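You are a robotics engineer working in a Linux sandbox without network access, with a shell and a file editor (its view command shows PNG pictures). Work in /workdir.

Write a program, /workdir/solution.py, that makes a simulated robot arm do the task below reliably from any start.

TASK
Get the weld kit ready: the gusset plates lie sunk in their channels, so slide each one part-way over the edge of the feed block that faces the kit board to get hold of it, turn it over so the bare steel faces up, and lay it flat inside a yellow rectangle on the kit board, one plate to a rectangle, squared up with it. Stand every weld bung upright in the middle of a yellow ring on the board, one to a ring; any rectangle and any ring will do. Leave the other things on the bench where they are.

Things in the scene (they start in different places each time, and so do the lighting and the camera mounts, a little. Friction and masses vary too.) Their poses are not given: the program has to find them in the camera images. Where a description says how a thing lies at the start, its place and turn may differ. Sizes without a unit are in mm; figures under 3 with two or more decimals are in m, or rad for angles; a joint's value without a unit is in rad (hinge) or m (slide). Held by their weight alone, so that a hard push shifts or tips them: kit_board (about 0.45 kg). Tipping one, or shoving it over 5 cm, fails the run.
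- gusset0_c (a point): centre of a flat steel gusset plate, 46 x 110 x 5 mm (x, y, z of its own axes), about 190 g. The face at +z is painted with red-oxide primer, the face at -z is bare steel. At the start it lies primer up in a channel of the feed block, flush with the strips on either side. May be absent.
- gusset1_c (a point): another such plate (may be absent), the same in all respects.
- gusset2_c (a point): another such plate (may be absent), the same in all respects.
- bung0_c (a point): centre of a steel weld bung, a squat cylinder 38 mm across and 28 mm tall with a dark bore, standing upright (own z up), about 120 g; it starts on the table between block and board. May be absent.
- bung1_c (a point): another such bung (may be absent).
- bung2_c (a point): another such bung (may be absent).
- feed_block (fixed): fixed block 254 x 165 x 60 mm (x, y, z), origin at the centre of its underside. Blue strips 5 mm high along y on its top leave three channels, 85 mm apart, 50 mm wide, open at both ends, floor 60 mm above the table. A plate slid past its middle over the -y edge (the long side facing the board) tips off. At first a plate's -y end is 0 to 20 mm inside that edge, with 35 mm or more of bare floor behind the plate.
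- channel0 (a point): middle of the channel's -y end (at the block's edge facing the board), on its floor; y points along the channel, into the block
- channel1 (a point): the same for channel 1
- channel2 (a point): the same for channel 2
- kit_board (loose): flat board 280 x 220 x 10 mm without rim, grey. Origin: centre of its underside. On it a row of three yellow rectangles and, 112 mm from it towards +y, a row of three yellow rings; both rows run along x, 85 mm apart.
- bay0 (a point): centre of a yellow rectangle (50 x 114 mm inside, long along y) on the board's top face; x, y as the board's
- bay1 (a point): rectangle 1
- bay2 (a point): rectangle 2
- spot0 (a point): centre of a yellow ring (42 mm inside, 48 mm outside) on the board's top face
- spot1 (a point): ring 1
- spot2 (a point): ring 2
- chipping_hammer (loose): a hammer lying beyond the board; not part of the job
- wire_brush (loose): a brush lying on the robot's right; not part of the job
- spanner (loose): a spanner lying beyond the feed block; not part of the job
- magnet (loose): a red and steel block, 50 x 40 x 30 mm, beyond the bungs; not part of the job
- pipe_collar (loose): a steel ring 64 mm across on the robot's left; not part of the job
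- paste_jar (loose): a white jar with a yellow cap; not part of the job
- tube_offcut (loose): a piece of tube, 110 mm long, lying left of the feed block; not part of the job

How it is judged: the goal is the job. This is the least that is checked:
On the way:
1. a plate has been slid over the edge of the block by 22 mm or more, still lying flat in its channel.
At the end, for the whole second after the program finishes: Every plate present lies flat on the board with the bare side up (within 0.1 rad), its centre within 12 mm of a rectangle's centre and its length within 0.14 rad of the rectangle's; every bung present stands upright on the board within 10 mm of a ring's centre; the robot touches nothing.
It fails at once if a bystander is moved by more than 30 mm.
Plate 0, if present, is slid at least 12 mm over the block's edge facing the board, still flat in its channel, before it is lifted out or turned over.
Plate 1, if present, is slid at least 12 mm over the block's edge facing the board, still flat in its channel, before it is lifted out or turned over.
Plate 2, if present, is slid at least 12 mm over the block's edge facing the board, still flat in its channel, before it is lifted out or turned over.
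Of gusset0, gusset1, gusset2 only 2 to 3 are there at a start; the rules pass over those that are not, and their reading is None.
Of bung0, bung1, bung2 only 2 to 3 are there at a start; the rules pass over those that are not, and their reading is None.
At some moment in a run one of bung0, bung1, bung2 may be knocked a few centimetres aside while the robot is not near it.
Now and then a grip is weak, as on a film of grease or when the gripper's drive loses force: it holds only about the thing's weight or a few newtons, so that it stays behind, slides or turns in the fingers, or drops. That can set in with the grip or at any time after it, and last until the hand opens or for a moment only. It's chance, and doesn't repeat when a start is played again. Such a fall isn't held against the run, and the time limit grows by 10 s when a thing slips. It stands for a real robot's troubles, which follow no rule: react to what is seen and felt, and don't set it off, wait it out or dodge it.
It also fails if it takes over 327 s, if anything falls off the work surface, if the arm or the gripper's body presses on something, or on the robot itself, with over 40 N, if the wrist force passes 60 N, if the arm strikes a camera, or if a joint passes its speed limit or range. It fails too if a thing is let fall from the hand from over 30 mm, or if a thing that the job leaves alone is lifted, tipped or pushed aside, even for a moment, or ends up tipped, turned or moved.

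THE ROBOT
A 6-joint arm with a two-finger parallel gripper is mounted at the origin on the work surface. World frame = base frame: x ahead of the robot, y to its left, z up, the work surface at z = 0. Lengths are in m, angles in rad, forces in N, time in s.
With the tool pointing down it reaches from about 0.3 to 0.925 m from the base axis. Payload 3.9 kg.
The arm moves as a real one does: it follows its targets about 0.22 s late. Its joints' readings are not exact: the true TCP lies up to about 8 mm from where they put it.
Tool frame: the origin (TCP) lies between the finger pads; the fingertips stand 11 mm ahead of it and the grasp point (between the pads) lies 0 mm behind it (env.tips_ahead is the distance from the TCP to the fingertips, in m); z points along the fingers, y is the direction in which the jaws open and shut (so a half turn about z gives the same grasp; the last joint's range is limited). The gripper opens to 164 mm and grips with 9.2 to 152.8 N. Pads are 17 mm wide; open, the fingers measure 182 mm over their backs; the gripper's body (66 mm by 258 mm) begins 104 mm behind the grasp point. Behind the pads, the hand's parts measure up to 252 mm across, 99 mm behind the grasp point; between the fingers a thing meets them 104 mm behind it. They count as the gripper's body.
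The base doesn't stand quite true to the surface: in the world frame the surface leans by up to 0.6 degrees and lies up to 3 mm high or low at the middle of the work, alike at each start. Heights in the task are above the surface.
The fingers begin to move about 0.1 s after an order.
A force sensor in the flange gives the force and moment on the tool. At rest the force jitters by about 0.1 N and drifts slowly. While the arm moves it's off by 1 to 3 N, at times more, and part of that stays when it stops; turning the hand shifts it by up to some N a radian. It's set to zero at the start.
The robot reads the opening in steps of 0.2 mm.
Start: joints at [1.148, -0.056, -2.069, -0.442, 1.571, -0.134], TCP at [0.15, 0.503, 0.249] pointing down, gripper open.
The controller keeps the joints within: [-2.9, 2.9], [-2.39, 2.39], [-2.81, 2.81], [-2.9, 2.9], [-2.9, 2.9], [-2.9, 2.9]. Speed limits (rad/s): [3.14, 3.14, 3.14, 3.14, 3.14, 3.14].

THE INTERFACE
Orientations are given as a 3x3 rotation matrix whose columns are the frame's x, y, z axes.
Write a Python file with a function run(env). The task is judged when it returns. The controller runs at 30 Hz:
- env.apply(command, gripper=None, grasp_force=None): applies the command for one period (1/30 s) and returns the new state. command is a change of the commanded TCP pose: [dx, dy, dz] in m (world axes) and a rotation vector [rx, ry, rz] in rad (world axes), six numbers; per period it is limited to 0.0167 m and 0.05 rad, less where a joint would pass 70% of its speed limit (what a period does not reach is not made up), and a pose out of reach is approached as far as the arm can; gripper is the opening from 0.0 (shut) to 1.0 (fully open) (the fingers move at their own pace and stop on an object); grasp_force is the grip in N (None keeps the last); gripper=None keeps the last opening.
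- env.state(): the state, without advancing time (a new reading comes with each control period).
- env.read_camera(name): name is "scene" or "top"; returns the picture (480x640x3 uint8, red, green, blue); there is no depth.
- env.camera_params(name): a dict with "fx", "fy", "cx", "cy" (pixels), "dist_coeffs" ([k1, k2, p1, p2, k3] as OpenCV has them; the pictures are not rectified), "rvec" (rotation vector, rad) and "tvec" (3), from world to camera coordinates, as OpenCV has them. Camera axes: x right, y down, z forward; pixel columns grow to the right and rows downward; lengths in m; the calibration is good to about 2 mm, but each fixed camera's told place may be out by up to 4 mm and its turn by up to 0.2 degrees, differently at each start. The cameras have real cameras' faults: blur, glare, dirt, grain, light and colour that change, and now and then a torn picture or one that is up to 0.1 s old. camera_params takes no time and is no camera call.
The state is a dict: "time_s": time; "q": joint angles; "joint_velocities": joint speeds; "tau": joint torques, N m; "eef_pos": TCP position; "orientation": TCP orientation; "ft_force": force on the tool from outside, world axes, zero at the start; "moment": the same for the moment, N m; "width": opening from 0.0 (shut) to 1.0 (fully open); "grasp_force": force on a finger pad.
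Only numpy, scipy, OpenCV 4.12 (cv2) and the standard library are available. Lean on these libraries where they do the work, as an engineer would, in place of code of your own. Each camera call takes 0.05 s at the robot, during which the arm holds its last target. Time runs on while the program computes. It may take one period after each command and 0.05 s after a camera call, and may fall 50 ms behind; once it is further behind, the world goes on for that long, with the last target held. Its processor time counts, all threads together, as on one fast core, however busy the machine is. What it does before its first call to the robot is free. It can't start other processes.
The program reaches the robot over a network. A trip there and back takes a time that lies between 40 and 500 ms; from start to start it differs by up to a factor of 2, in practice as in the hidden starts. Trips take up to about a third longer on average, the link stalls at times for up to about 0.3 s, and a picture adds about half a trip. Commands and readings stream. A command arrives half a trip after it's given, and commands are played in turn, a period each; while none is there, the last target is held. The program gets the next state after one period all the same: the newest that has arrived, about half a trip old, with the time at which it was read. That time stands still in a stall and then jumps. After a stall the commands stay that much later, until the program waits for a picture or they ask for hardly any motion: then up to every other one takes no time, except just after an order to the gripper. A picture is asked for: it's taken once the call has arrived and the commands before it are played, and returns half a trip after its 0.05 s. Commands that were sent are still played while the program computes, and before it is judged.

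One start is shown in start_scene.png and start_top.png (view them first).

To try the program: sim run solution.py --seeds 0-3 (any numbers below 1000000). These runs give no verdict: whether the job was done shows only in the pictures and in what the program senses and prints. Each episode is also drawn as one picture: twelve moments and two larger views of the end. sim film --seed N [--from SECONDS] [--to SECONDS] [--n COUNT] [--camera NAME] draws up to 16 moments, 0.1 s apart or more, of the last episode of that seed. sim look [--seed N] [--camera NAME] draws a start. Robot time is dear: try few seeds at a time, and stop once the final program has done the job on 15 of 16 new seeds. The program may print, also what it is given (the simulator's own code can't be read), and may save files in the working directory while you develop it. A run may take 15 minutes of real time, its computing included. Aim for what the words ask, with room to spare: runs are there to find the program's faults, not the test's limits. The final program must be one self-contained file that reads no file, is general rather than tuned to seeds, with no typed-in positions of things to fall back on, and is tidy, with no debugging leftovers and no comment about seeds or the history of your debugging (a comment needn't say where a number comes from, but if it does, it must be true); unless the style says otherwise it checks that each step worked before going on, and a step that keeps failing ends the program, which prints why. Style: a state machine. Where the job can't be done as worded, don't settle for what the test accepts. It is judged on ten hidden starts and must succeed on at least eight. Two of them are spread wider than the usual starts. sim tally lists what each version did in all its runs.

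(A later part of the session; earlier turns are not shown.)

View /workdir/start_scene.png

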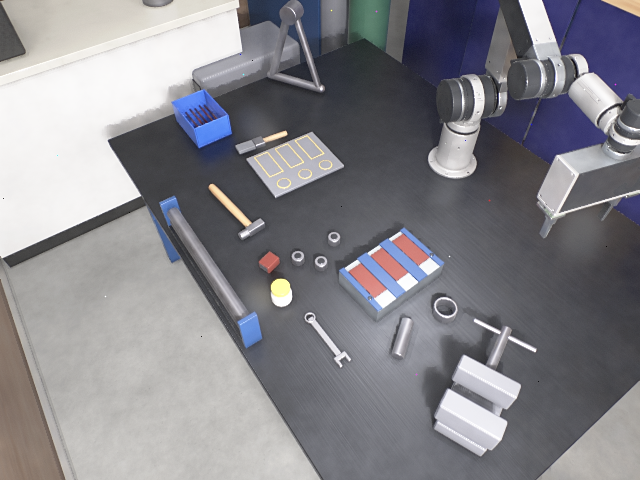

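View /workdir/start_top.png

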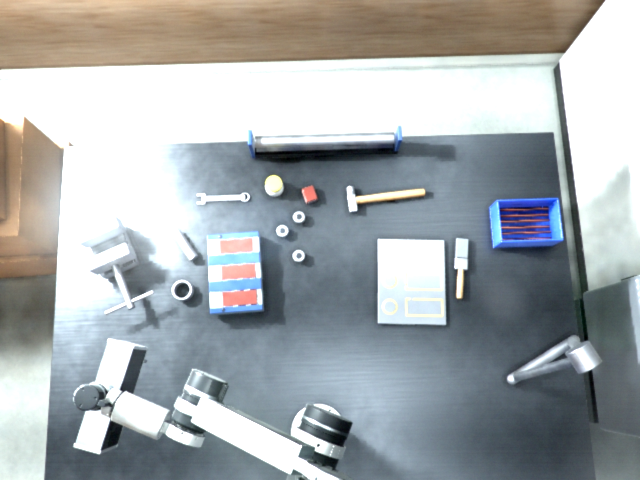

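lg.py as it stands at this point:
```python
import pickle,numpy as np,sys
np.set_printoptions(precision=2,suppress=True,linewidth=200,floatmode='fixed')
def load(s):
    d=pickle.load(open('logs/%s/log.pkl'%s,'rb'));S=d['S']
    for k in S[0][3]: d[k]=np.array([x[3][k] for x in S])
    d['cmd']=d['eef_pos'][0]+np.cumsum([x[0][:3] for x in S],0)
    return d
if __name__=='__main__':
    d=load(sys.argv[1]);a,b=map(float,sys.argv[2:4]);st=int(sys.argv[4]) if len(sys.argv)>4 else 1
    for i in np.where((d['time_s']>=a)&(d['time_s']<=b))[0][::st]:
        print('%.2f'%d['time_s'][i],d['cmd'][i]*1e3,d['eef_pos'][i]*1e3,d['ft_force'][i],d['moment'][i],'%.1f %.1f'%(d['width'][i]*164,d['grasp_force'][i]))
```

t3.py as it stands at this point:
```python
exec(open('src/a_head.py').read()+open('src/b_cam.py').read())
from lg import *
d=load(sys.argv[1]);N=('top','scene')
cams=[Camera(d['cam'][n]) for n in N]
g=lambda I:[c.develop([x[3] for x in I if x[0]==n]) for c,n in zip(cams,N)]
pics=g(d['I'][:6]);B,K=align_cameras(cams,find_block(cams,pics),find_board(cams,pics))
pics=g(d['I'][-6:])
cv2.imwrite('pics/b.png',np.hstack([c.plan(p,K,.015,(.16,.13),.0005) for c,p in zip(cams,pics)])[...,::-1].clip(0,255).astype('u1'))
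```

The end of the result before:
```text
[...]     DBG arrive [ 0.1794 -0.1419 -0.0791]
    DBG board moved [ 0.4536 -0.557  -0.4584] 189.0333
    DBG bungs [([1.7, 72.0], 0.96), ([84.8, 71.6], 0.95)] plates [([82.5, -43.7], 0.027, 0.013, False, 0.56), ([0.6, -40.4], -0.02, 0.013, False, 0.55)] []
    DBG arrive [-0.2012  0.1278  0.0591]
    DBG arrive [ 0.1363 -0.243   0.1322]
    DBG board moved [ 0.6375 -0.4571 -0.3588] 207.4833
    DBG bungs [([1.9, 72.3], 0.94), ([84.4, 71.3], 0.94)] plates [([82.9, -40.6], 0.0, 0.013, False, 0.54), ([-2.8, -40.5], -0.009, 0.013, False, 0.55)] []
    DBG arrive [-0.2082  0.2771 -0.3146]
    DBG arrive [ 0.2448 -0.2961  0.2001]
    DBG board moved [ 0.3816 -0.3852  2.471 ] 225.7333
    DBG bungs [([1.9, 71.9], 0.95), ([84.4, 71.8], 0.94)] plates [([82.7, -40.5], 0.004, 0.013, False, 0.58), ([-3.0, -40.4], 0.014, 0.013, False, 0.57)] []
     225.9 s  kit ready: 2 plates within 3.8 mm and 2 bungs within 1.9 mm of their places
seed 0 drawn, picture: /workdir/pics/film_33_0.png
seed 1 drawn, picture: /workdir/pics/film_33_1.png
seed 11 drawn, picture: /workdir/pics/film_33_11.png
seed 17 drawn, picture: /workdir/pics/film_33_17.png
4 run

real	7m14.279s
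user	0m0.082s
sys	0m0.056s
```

```bash
cd /workdir; cat > off.py <<'E'
exec(open('x.py').read())
from lg import load
import sys
N=('top','scene')
class Run:
    def __init__(s,seed):
        s.d=d=load(seed);s.seed=seed
        s.cams=[Camera(d['cam'][n]) for n in N]
        G={}
        for n,k,t,f in d['I']: G.setdefault(k,[]).append((n,t,f))
        s.G=[g for g in G.values() if any(x[0]=='top' for x in g)]
        s.t=[g[0][1] for g in s.G]
        s.ref=s.pics(0)
        s.B,s.K0=align_cameras(s.cams,find_block(s.cams,s.ref),find_board(s.cams,s.ref))
    def pics(s,i): return [c.develop([np.load('logs/%s/%s'%(s.seed,f)) for m,t,f in s.G[i] if m==n]) for c,n in zip(s.cams,N)]
    def board(s,p):
        poses,q=zip(*find_board(s.cams,p,s.K0));return np.average(poses,axis=0,weights=np.power(q,4))
def save(rows): cv2.imwrite('pics/b.png',np.vstack([np.hstack(r) for r in rows])[...,::-1].clip(0,255).astype('u1'))
E
python3 - <<'E'
from off import *
rows=[]
for s in(0,1,11,17):
    r=Run(s);p=r.pics(-1);K=r.board(p)
    rows.append([c.plan(x,K,.0125,(.16,.15),.0007) for c,x in zip(r.cams,p)])
r=Run(1);p=r.pics(1)
save([rows[0]+rows[1],rows[2]+rows[3],[c.plan(x,np.r_[to_bench(r.K0,(0,.12)),r.K0[2]],.02,(.16,.15),.0007) for pp in (r.ref,p) for c,x in zip(r.cams,pp)]])
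E
python3 lg.py 1 28 41 8
```

View /workdir/pics/b.png

```text
28.03 [449.79 -71.66 123.94] [ 520.69 -205.31  124.25] [ 2.38  0.40 -0.08] [-0.13 -0.09 -0.02] 53.4 0.0
28.31 [429.73 -43.99 123.94] [ 484.84 -128.07  125.06] [0.92 0.63 0.11] [ 0.10 -0.00 -0.01] 56.0 0.0
28.56 [429.27 -43.39 123.94] [449.28 -70.32 124.95] [0.24 0.29 0.51] [ 0.18  0.10 -0.02] 56.0 0.0
29.10 [429.27 -43.39 106.88] [429.71 -43.50 124.54] [ 1.00  1.18 -0.44] [ 0.04  0.03 -0.00] 56.0 0.0
29.36 [429.27 -43.39  67.86] [430.08 -43.25 117.05] [1.00 0.27 1.62] [ 0.03  0.01 -0.02] 56.0 0.0
29.64 [429.27 -43.39  28.85] [430.35 -43.31  82.01] [1.30 0.27 0.11] [ 0.06 -0.00  0.00] 56.0 0.0
29.90 [429.27 -43.39  11.78] [430.47 -43.34  45.76] [ 0.86  0.51 -0.56] [ 0.03  0.00 -0.01] 56.0 0.0
30.17 [429.27 -43.39  11.78] [429.67 -43.13  18.03] [ 0.31  0.84 -1.05] [ 0.03  0.01 -0.00] 56.0 0.0
30.43 [429.27 -43.39  11.78] [429.63 -43.11  13.18] [1.12 1.05 0.18] [0.04 0.02 0.00] 56.0 0.0
30.70 [429.27 -43.39  11.78] [429.53 -43.05  12.57] [ 0.85  1.74 -0.04] [0.04 0.01 0.00] 56.0 0.0
30.97 [429.27 -43.39  11.78] [429.47 -42.98  12.43] [0.94 1.41 0.23] [ 0.04  0.01 -0.01] 52.0 0.0
31.23 [429.27 -43.39  11.78] [429.44 -42.96  12.42] [0.50 1.30 0.09] [0.04 0.05 0.01] 37.9 9.5
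31.50 [429.27 -43.39  11.78] [429.45 -42.96  12.42] [0.38 1.24 0.44] [0.06 0.05 0.00] 37.9 9.5
31.77 [429.27 -43.39  36.78] [429.48 -42.97  12.44] [0.84 1.08 0.77] [0.02 0.01 0.01] 37.7 10.6
32.03 [429.27 -43.39  61.78] [428.12 -42.61  24.11] [ 0.01 -0.41 -2.40] [0.02 0.01 0.00] 37.1 45.0
32.30 [429.27 -43.39  61.78] [428.84 -42.80  52.27] [0.18 0.47 0.16] [ 0.04  0.00 -0.00] 37.1 45.0
32.57 [427.90 -50.15  61.80] [428.95 -42.83  60.93] [-0.14  0.25 -1.18] [0.04 0.03 0.01] 37.1 45.0
32.83 [424.31 -67.79  61.83] [428.76 -45.92  62.18] [ 0.23  0.59 -0.89] [0.07 0.01 0.00] 37.1 45.0
33.10 [420.35 -87.30  61.86] [427.17 -59.42  62.87] [-1.16  0.12 -1.68] [0.05 0.03 0.01] 37.1 45.0
33.37 [ 416.38 -106.82   61.90] [423.27 -78.07  62.79] [-1.60 -0.19 -1.25] [ 0.02  0.01 -0.00] 37.1 45.0
33.63 [ 412.80 -124.46   61.93] [419.17 -97.48  62.80] [-1.33 -0.84  0.43] [ 0.05  0.00 -0.01] 37.1 45.0
33.89 [ 411.42 -131.21   61.94] [ 414.95 -115.56   62.96] [-3.20 -0.67 -0.83] [ 0.00  0.04 -0.01] 37.1 45.0
34.15 [ 411.42 -131.21   57.32] [ 412.54 -127.26   63.05] [-3.72  0.63 -1.35] [-0.00  0.04 -0.00] 37.7 9.5
34.42 [ 411.42 -131.21   27.25] [ 412.15 -130.55   61.57] [-3.64  0.03 -0.42] [ 0.01  0.02 -0.02] 37.7 9.5
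34.70 [ 411.42 -131.21   24.94] [ 412.66 -131.26   39.99] [-3.91 -0.38 -1.46] [ 0.02  0.03 -0.01] 37.7 9.5
34.97 [ 411.42 -131.21   24.94] [ 412.01 -131.01   27.32] [-3.63 -0.15 -0.52] [ 0.02  0.04 -0.01] 37.7 9.5
35.23 [ 411.42 -131.21   24.94] [ 413.04 -131.49   26.92] [-6.12  2.12 13.09] [0.48 0.61 0.01] 37.7 9.5
35.51 [ 410.03 -130.56   23.82] [ 413.16 -131.55   26.90] [-6.55  1.67 13.60] [ 0.45  0.64 -0.01] 37.7 9.5
35.77 [ 410.03 -130.56   23.82] [ 413.16 -131.55   26.86] [-5.77  1.32 17.74] [ 0.27  0.41 -0.02] 37.7 9.5
36.02 [ 410.03 -130.56   23.62] [ 413.15 -131.55   26.83] [-4.90  1.09 18.67] [ 0.14  0.14 -0.01] 37.7 9.5
36.31 [ 410.03 -130.56   22.61] [ 413.14 -131.55   26.74] [-3.37  0.36 18.82] [-0.14 -0.25 -0.01] 37.7 9.5
36.57 [ 410.03 -130.56   21.83] [ 413.21 -131.57   25.94] [-3.63  1.22 19.59] [ 0.24 -0.06 -0.00] 37.7 9.5
36.84 [ 410.03 -130.56   21.16] [ 413.24 -131.57   25.24] [-4.31  1.07 21.00] [ 0.27  0.00 -0.03] 37.7 9.5
37.09 [ 410.03 -130.56   20.40] [ 413.27 -131.57   24.56] [-4.06  0.49 21.98] [ 0.31 -0.02 -0.02] 37.7 9.5
37.37 [ 410.03 -130.56   19.71] [ 413.29 -131.58   23.82] [-3.57  1.61 20.91] [ 0.27 -0.06 -0.01] 37.7 9.5
37.63 [ 410.03 -130.56   19.00] [ 413.30 -131.57   23.11] [-3.35  1.25 20.96] [ 0.34 -0.04  0.00] 37.7 9.5
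37.90 [ 410.03 -130.56   18.27] [ 413.31 -131.57   22.41] [-3.29  1.71 19.77] [ 0.35 -0.10  0.01] 37.7 9.5
38.17 [ 410.03 -130.56   17.60] [ 413.32 -131.57   21.67] [-3.26  1.75 20.10] [ 0.33 -0.14 -0.00] 37.7 9.5
38.43 [ 410.03 -130.56   16.86] [ 413.32 -131.58   20.97] [-2.90  0.82 21.15] [ 0.30 -0.11 -0.03] 37.7 9.5
38.71 [ 410.03 -130.56   16.12] [ 413.33 -131.58   20.23] [-3.04  1.40 21.18] [ 0.29 -0.12 -0.01] 37.7 9.5
38.97 [ 410.03 -130.56   15.42] [ 413.33 -131.58   19.53] [-2.77  1.06 20.98] [ 0.26 -0.15 -0.01] 37.7 9.5
39.23 [ 410.03 -130.56   14.69] [ 413.33 -131.57   18.84] [-2.27  1.64 19.99] [ 0.29 -0.20  0.00] 37.7 9.5
39.49 [ 410.03 -130.56   13.98] [ 413.33 -131.58   18.12] [-3.75  1.54 21.39] [ 0.30 -0.11 -0.02] 37.7 9.5
39.77 [ 410.03 -130.56   13.23] [ 413.34 -131.58   17.38] [-5.19  2.38 24.67] [0.55 0.35 0.02] 37.7 11.5
40.04 [ 410.03 -130.56   15.37] [ 413.55 -131.62   17.24] [-10.77   3.88  34.73] [1.42 1.84 0.09] 37.7 17.9
40.30 [ 410.03 -130.56   15.37] [ 412.54 -131.13   17.32] [-0.99 -1.53 12.88] [-0.40 -0.88 -0.05] 37.7 14.0
40.58 [ 410.03 -130.56   15.37] [ 412.12 -131.28   17.28] [-3.09 -3.64 12.83] [-0.70 -0.26 -0.04] 41.0 6.2
40.83 [ 410.03 -130.56   21.30] [ 412.08 -131.36   17.31] [-2.82 -2.64 13.20] [-0.62 -0.27 -0.10] 52.0 6.4
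```

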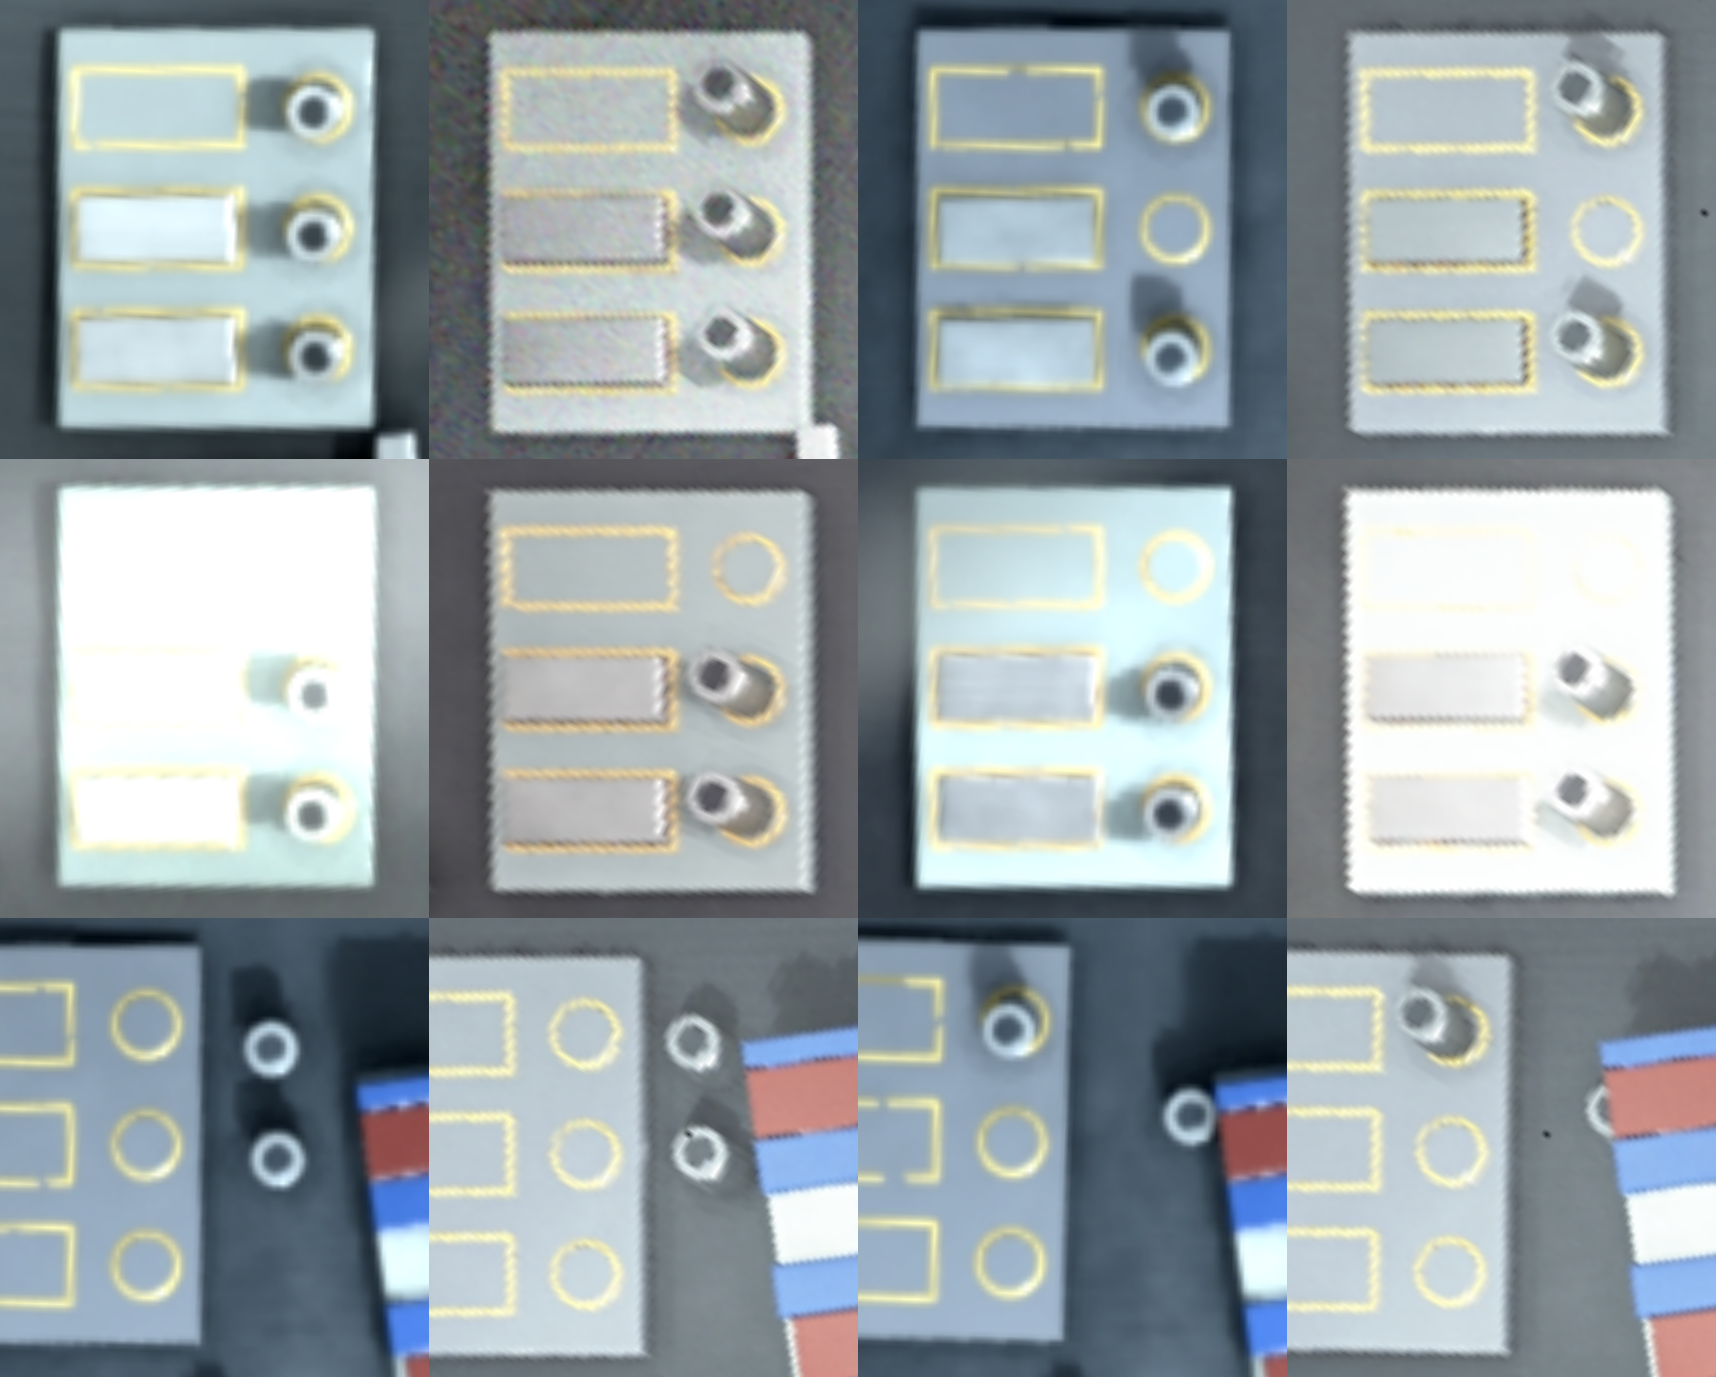

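```bash
cd /workdir; cat > t4.py <<'E'
from off import *
import time
class PF(PlateFinder):
    def setup(self,offs,fn):
        points, normals = outline((PLATE_W, PLATE_L), step=0.008)
        self.probes=np.vstack([points+o*1e-3*normals for o in offs]);self.n=len(offs);self.fn=fn
    def _scores(self,v):
        xy, z = self._spread(v, self.probes);scores=[]
        for camera, pic,ch in zip(self.cameras, self.pictures, self.changes):
            pixels = camera.project(xy, z+.002).astype(np.float32)
            scores.append(self.fn(self,[np.hsplit(cv2.remap(p, pixels, None, cv2.INTER_LINEAR), self.n) for p in (pic,ch)]))
        return np.array(scores)
def D(L,a,b,both=True):
    e=[(l[a]-l[b])**2@GREY for l in L];e=np.sqrt(np.minimum(*e) if both else e[0]);return e
sat=lambda e:e/(e+15)
gm=lambda s,e:np.prod(e@s.side_means+.02,axis=1)**.25
V={'A':((-8,-3.5,0.5,2.5),lambda s,L:gm(s,sat(np.maximum(D(L,1,2),D(L,1,3))))-.7*sat(D(L,0,1,False)).mean(1)),
   'B':((-8,-3,1.5),lambda s,L:gm(s,sat(D(L,1,2)))-.5*(sat(D(L,0,1,False))@s.side_means).mean(1)),
   'C':((-3,0,3),lambda s,L:gm(s,sat(.5*(D(L,0,1)+D(L,1,2))))),
   'D':((-7,-3,0,3),lambda s,L:gm(s,sat(.5*(D(L,1,2)+D(L,2,3))))-.4*sat(D(L,0,1,False)).mean(1))}
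for s in(0,1,11,17):
    r=Run(s)
    for i,t in enumerate(r.t):
        if t<115 or (s==0 and t<135) or t>252: continue
        p=r.pics(i);K=r.board(p);f=PF(r.cams,p,[move_board(c,x,r.K0,K) for c,x in zip(r.cams,r.ref)]);o=''
        for k in V:
            f.setup(*V[k])
            for x in(.085,0):
                pl=f.fit(Plate(np.r_[to_bench(K,(x,BAY_Y)),K[2]],.0125),(0.008,0.015,0.1,0,0))
                o+='%5.1f%5.1f%4.0f %.2f|'%(*(to_local(K,pl.pose[:2])-(x,BAY_Y))*1e3,(pl.pose[2]-K[2])*1e3,pl.score)
            o+='|'
        print(s,int(t),o)
E
python3 t4.py; python3 - <<'E'
from lg import *
for s in (0,1,11,17):
    d=load(s);F=np.linalg.norm(d['ft_force'],axis=1);o=[]
    while F.max()>25:
        i=F.argmax();o.append((round(d['time_s'][i].item()),round(F[i])));F[max(0,i-20):i+20]=0
    print(s,sorted(o))
E
```

```text
0 138  -0.4  8.8  -0 0.46|  0.6  8.8   2 0.44|| -0.3  8.7  -4 0.48|  0.3  8.6   6 0.47|| -0.8  7.6  -1 0.58|  1.9  6.5  23 0.58|| -0.8  8.2  -4 0.42|  2.0  6.9  25 0.41||
0 154   0.3  8.8  11 0.45| -0.5  1.4  11 0.42||  0.2  8.5  11 0.49| -0.9  1.2   7 0.45||  1.2  6.4  33 0.57|  0.5 -0.1   4 0.55||  1.8  7.6  24 0.41|  0.3  0.5   7 0.38||
0 172  -0.9  0.4  66 0.41| -1.5  1.5  17 0.42|| -1.0  0.5  62 0.43| -1.7  1.2  15 0.46|| -1.0 -0.7  77 0.55|  0.2 -0.3  -1 0.57||  0.8 -0.4  46 0.39|  0.4  0.2   1 0.39||
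0 189  -0.8 -2.6  37 0.40| -0.7  0.8   9 0.42|| -0.9  2.4  -1 0.44| -1.4  0.7  22 0.45||  0.7 -0.0   8 0.56|  0.5 -0.4  -1 0.56||  0.7  0.3  13 0.39|  0.3  0.3   4 0.39||
0 203  -0.5  0.5 -18 0.40| -1.0  1.1  17 0.42|| -0.9  2.3  -6 0.43| -1.2  1.0  15 0.46||  0.7  0.2  12 0.56|  0.7 -0.1   4 0.56||  0.8  0.3  11 0.39| -1.9  0.1  16 0.39||
0 217   0.3 -0.8   3 0.40| -0.4  1.3   3 0.41|| -0.6  2.6   3 0.43| -1.2  0.8  17 0.45||  0.8  0.5  17 0.56|  0.5 -0.5   4 0.55||  0.6  0.4   8 0.39|  0.4 -0.2   8 0.38||
1 117   4.7  2.3  10 0.39|  5.2  4.3  31 0.39||  4.3  2.7   9 0.41|  5.1  3.0   6 0.40||  2.1  2.1  14 0.52|  3.2  5.0  -6 0.52||  3.4  1.9 -14 0.36|  5.2  5.4  17 0.35||
1 134   4.5  3.3   8 0.40|  4.1 -2.6  21 0.41||  4.4  2.8   2 0.42|  4.2 -2.4   6 0.41||  2.3  2.3   6 0.52|  2.6 -3.9 -28 0.52||  3.1  2.3 -17 0.37|  3.3 -3.9 -43 0.36||
1 151   0.9  1.1 -25 0.37|  2.9 -2.8 -44 0.40||  3.9  2.1  -1 0.38|  4.4 -2.2  17 0.41||  1.6  1.7   2 0.51|  1.9 -3.8 -16 0.52||  2.8  2.2 -20 0.34|  2.7 -3.4 -39 0.35||
1 169   4.0  0.2  21 0.38|  3.1 -3.3  29 0.41||  3.8  0.0  16 0.39|  4.5 -3.3  12 0.42||  1.5  1.0  15 0.51|  1.6 -4.3 -21 0.52||  3.3 -0.8 -17 0.34|  3.7 -3.6  29 0.37||
1 186   4.0  0.5  -2 0.37|  2.7  1.3  19 0.36||  3.9  0.0   9 0.40|  1.9  1.8   4 0.37||  1.7  0.2  19 0.50|  1.8  3.8   2 0.51||  3.0 -0.8 -16 0.35|  2.1  3.7   1 0.33||
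1 203   2.0  0.3  16 0.38|  3.9  0.3   3 0.40||  3.8  0.3  10 0.40|  3.9  0.2   7 0.42||  1.7  0.2  17 0.52|  1.9  3.0  21 0.52||  2.8 -0.5 -27 0.35|  3.1  0.3  34 0.34||
1 219   3.7  0.6  12 0.39|  2.8  1.4  25 0.38|| -0.3  0.8  22 0.42|  4.0  0.1  -3 0.38||  1.8  0.5  20 0.53|  1.9  2.8  14 0.51||  1.9  0.5  21 0.37|  3.6  0.2  45 0.34||
1 234   3.3  0.5  13 0.39|  2.9  1.5  25 0.38||  3.7  1.2  -1 0.42|  3.8  0.2  -3 0.38||  1.9  0.5  21 0.53|  1.8  2.8  13 0.51||  1.9  0.5  21 0.37|  3.6  0.2  45 0.34||
1 249   3.6  0.5   7 0.39|  2.8  1.5  26 0.38||  3.6  1.2  -1 0.42|  4.0  0.1  -4 0.39||  1.9  0.6  19 0.53|  1.9  2.8  14 0.51||  2.0  0.5  20 0.37|  3.6  0.2  45 0.34||
1 251   3.2  0.6  13 0.40|  2.9  1.5  26 0.38||  3.8  0.7   7 0.42|  4.0  0.1  -4 0.39||  1.8  0.5  19 0.53|  1.8  2.7  13 0.52||  1.9  0.4  22 0.37|  3.6  0.2  45 0.34||
11 119   1.9  6.3  17 0.46|  1.8  5.4  12 0.47||  0.6  6.3  43 0.44|  2.2  5.4  15 0.41||  1.9  5.8  16 0.55|  2.2  5.1  17 0.45||  1.9  5.9  26 0.41|  1.5  5.0  19 0.37||
11 136   1.4 -1.0   8 0.40|  2.5  6.5  22 0.50||  0.2 -0.6  37 0.35|  2.1  6.2  -6 0.48||  1.6 -1.2  14 0.41|  2.5  6.6  13 0.56||  1.6 -0.3  21 0.32|  1.8  6.5   4 0.43||
11 154   1.0 -0.3  12 0.47|  0.8  1.0  -7 0.46|| -0.5  0.6  17 0.45|  0.8  1.7  -5 0.47||  1.4 -0.5  23 0.52|  1.0  0.3 -17 0.55||  1.5  0.1  36 0.40|  1.8  0.6 -15 0.40||
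11 172   0.5 -5.1  -0 0.27|  0.4  1.2 -12 0.44||  0.7 -5.4   2 0.24|  0.5  1.0 -13 0.40||  1.5  0.3  26 0.30|  0.8  0.5  -6 0.42||  0.6  1.1  12 0.22| -0.5  0.7 -28 0.34||
11 187   0.2  2.1  -5 0.45|  0.3  1.2 -10 0.28||  0.5  1.7   1 0.40|  0.0  1.4 -38 0.26||  0.9  0.8   1 0.46|  1.1  0.4 -16 0.30||  0.2  1.1   9 0.36| -0.8  0.7 -28 0.23||
17 135  -1.4 -2.2   8 0.37| -0.6  6.0  -9 0.36|| -1.3 -2.3  -2 0.35| -0.1  5.8 -18 0.35||  1.5 -0.7 -53 0.44|  0.5  2.3  12 0.44|| -1.1  1.5   9 0.32| -0.5  5.9 -17 0.31||
17 150  -0.9 -2.2   9 0.38| -0.5  6.3 -10 0.38||  0.2 -2.4   8 0.36|  0.1  6.3 -17 0.36||  1.6 -0.6 -56 0.45|  0.5  4.8   5 0.45|| -0.7 -1.4  15 0.32| -0.6  5.8 -15 0.32||
17 168  -0.7 -2.0   7 0.38| -1.2 -2.4  -7 0.37|| -0.0 -2.0   6 0.37| -0.8 -2.3   1 0.35||  1.3 -0.4 -56 0.45|  0.1  1.8  10 0.44|| -0.8 -1.1  11 0.32| -0.7  2.0   0 0.31||
17 187  -1.4 -2.0  18 0.39| -1.3  3.2 -17 0.36|| -1.0 -2.0  15 0.38| -1.2  3.3 -20 0.34||  0.1 -1.3  -8 0.45| -0.2  1.4   3 0.45|| -1.4 -1.2  19 0.33| -0.8  1.6  -2 0.32||
17 205  -1.3  0.7   7 0.38| -2.0  3.3 -20 0.37|| -1.5  0.5   2 0.37| -1.7  3.3 -21 0.35|| -0.4  2.2  16 0.42| -0.7  1.5   2 0.45|| -1.6  0.2   7 0.31| -1.1  2.1   2 0.33||
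17 224  -1.5  0.9  -4 0.41| -1.4  0.6  13 0.37|| -1.9  0.7  -4 0.40| -0.9  3.4  11 0.34||  0.1  1.1 -49 0.45| -1.1  1.1  11 0.46|| -1.7  0.6 -11 0.33| -1.5  1.2  11 0.33||
0 [(11, 27), (18, 31), (19, 30), (89, 27), (117, 39)]
1 [(12, 30), (13, 29), (40, 41), (69, 27), (97, 35)]
11 [(11, 28), (18, 31), (19, 30), (70, 30), (98, 34)]
17 [(12, 34), (13, 27), (14, 25), (19, 30), (20, 30), (84, 32), (113, 41)]
```

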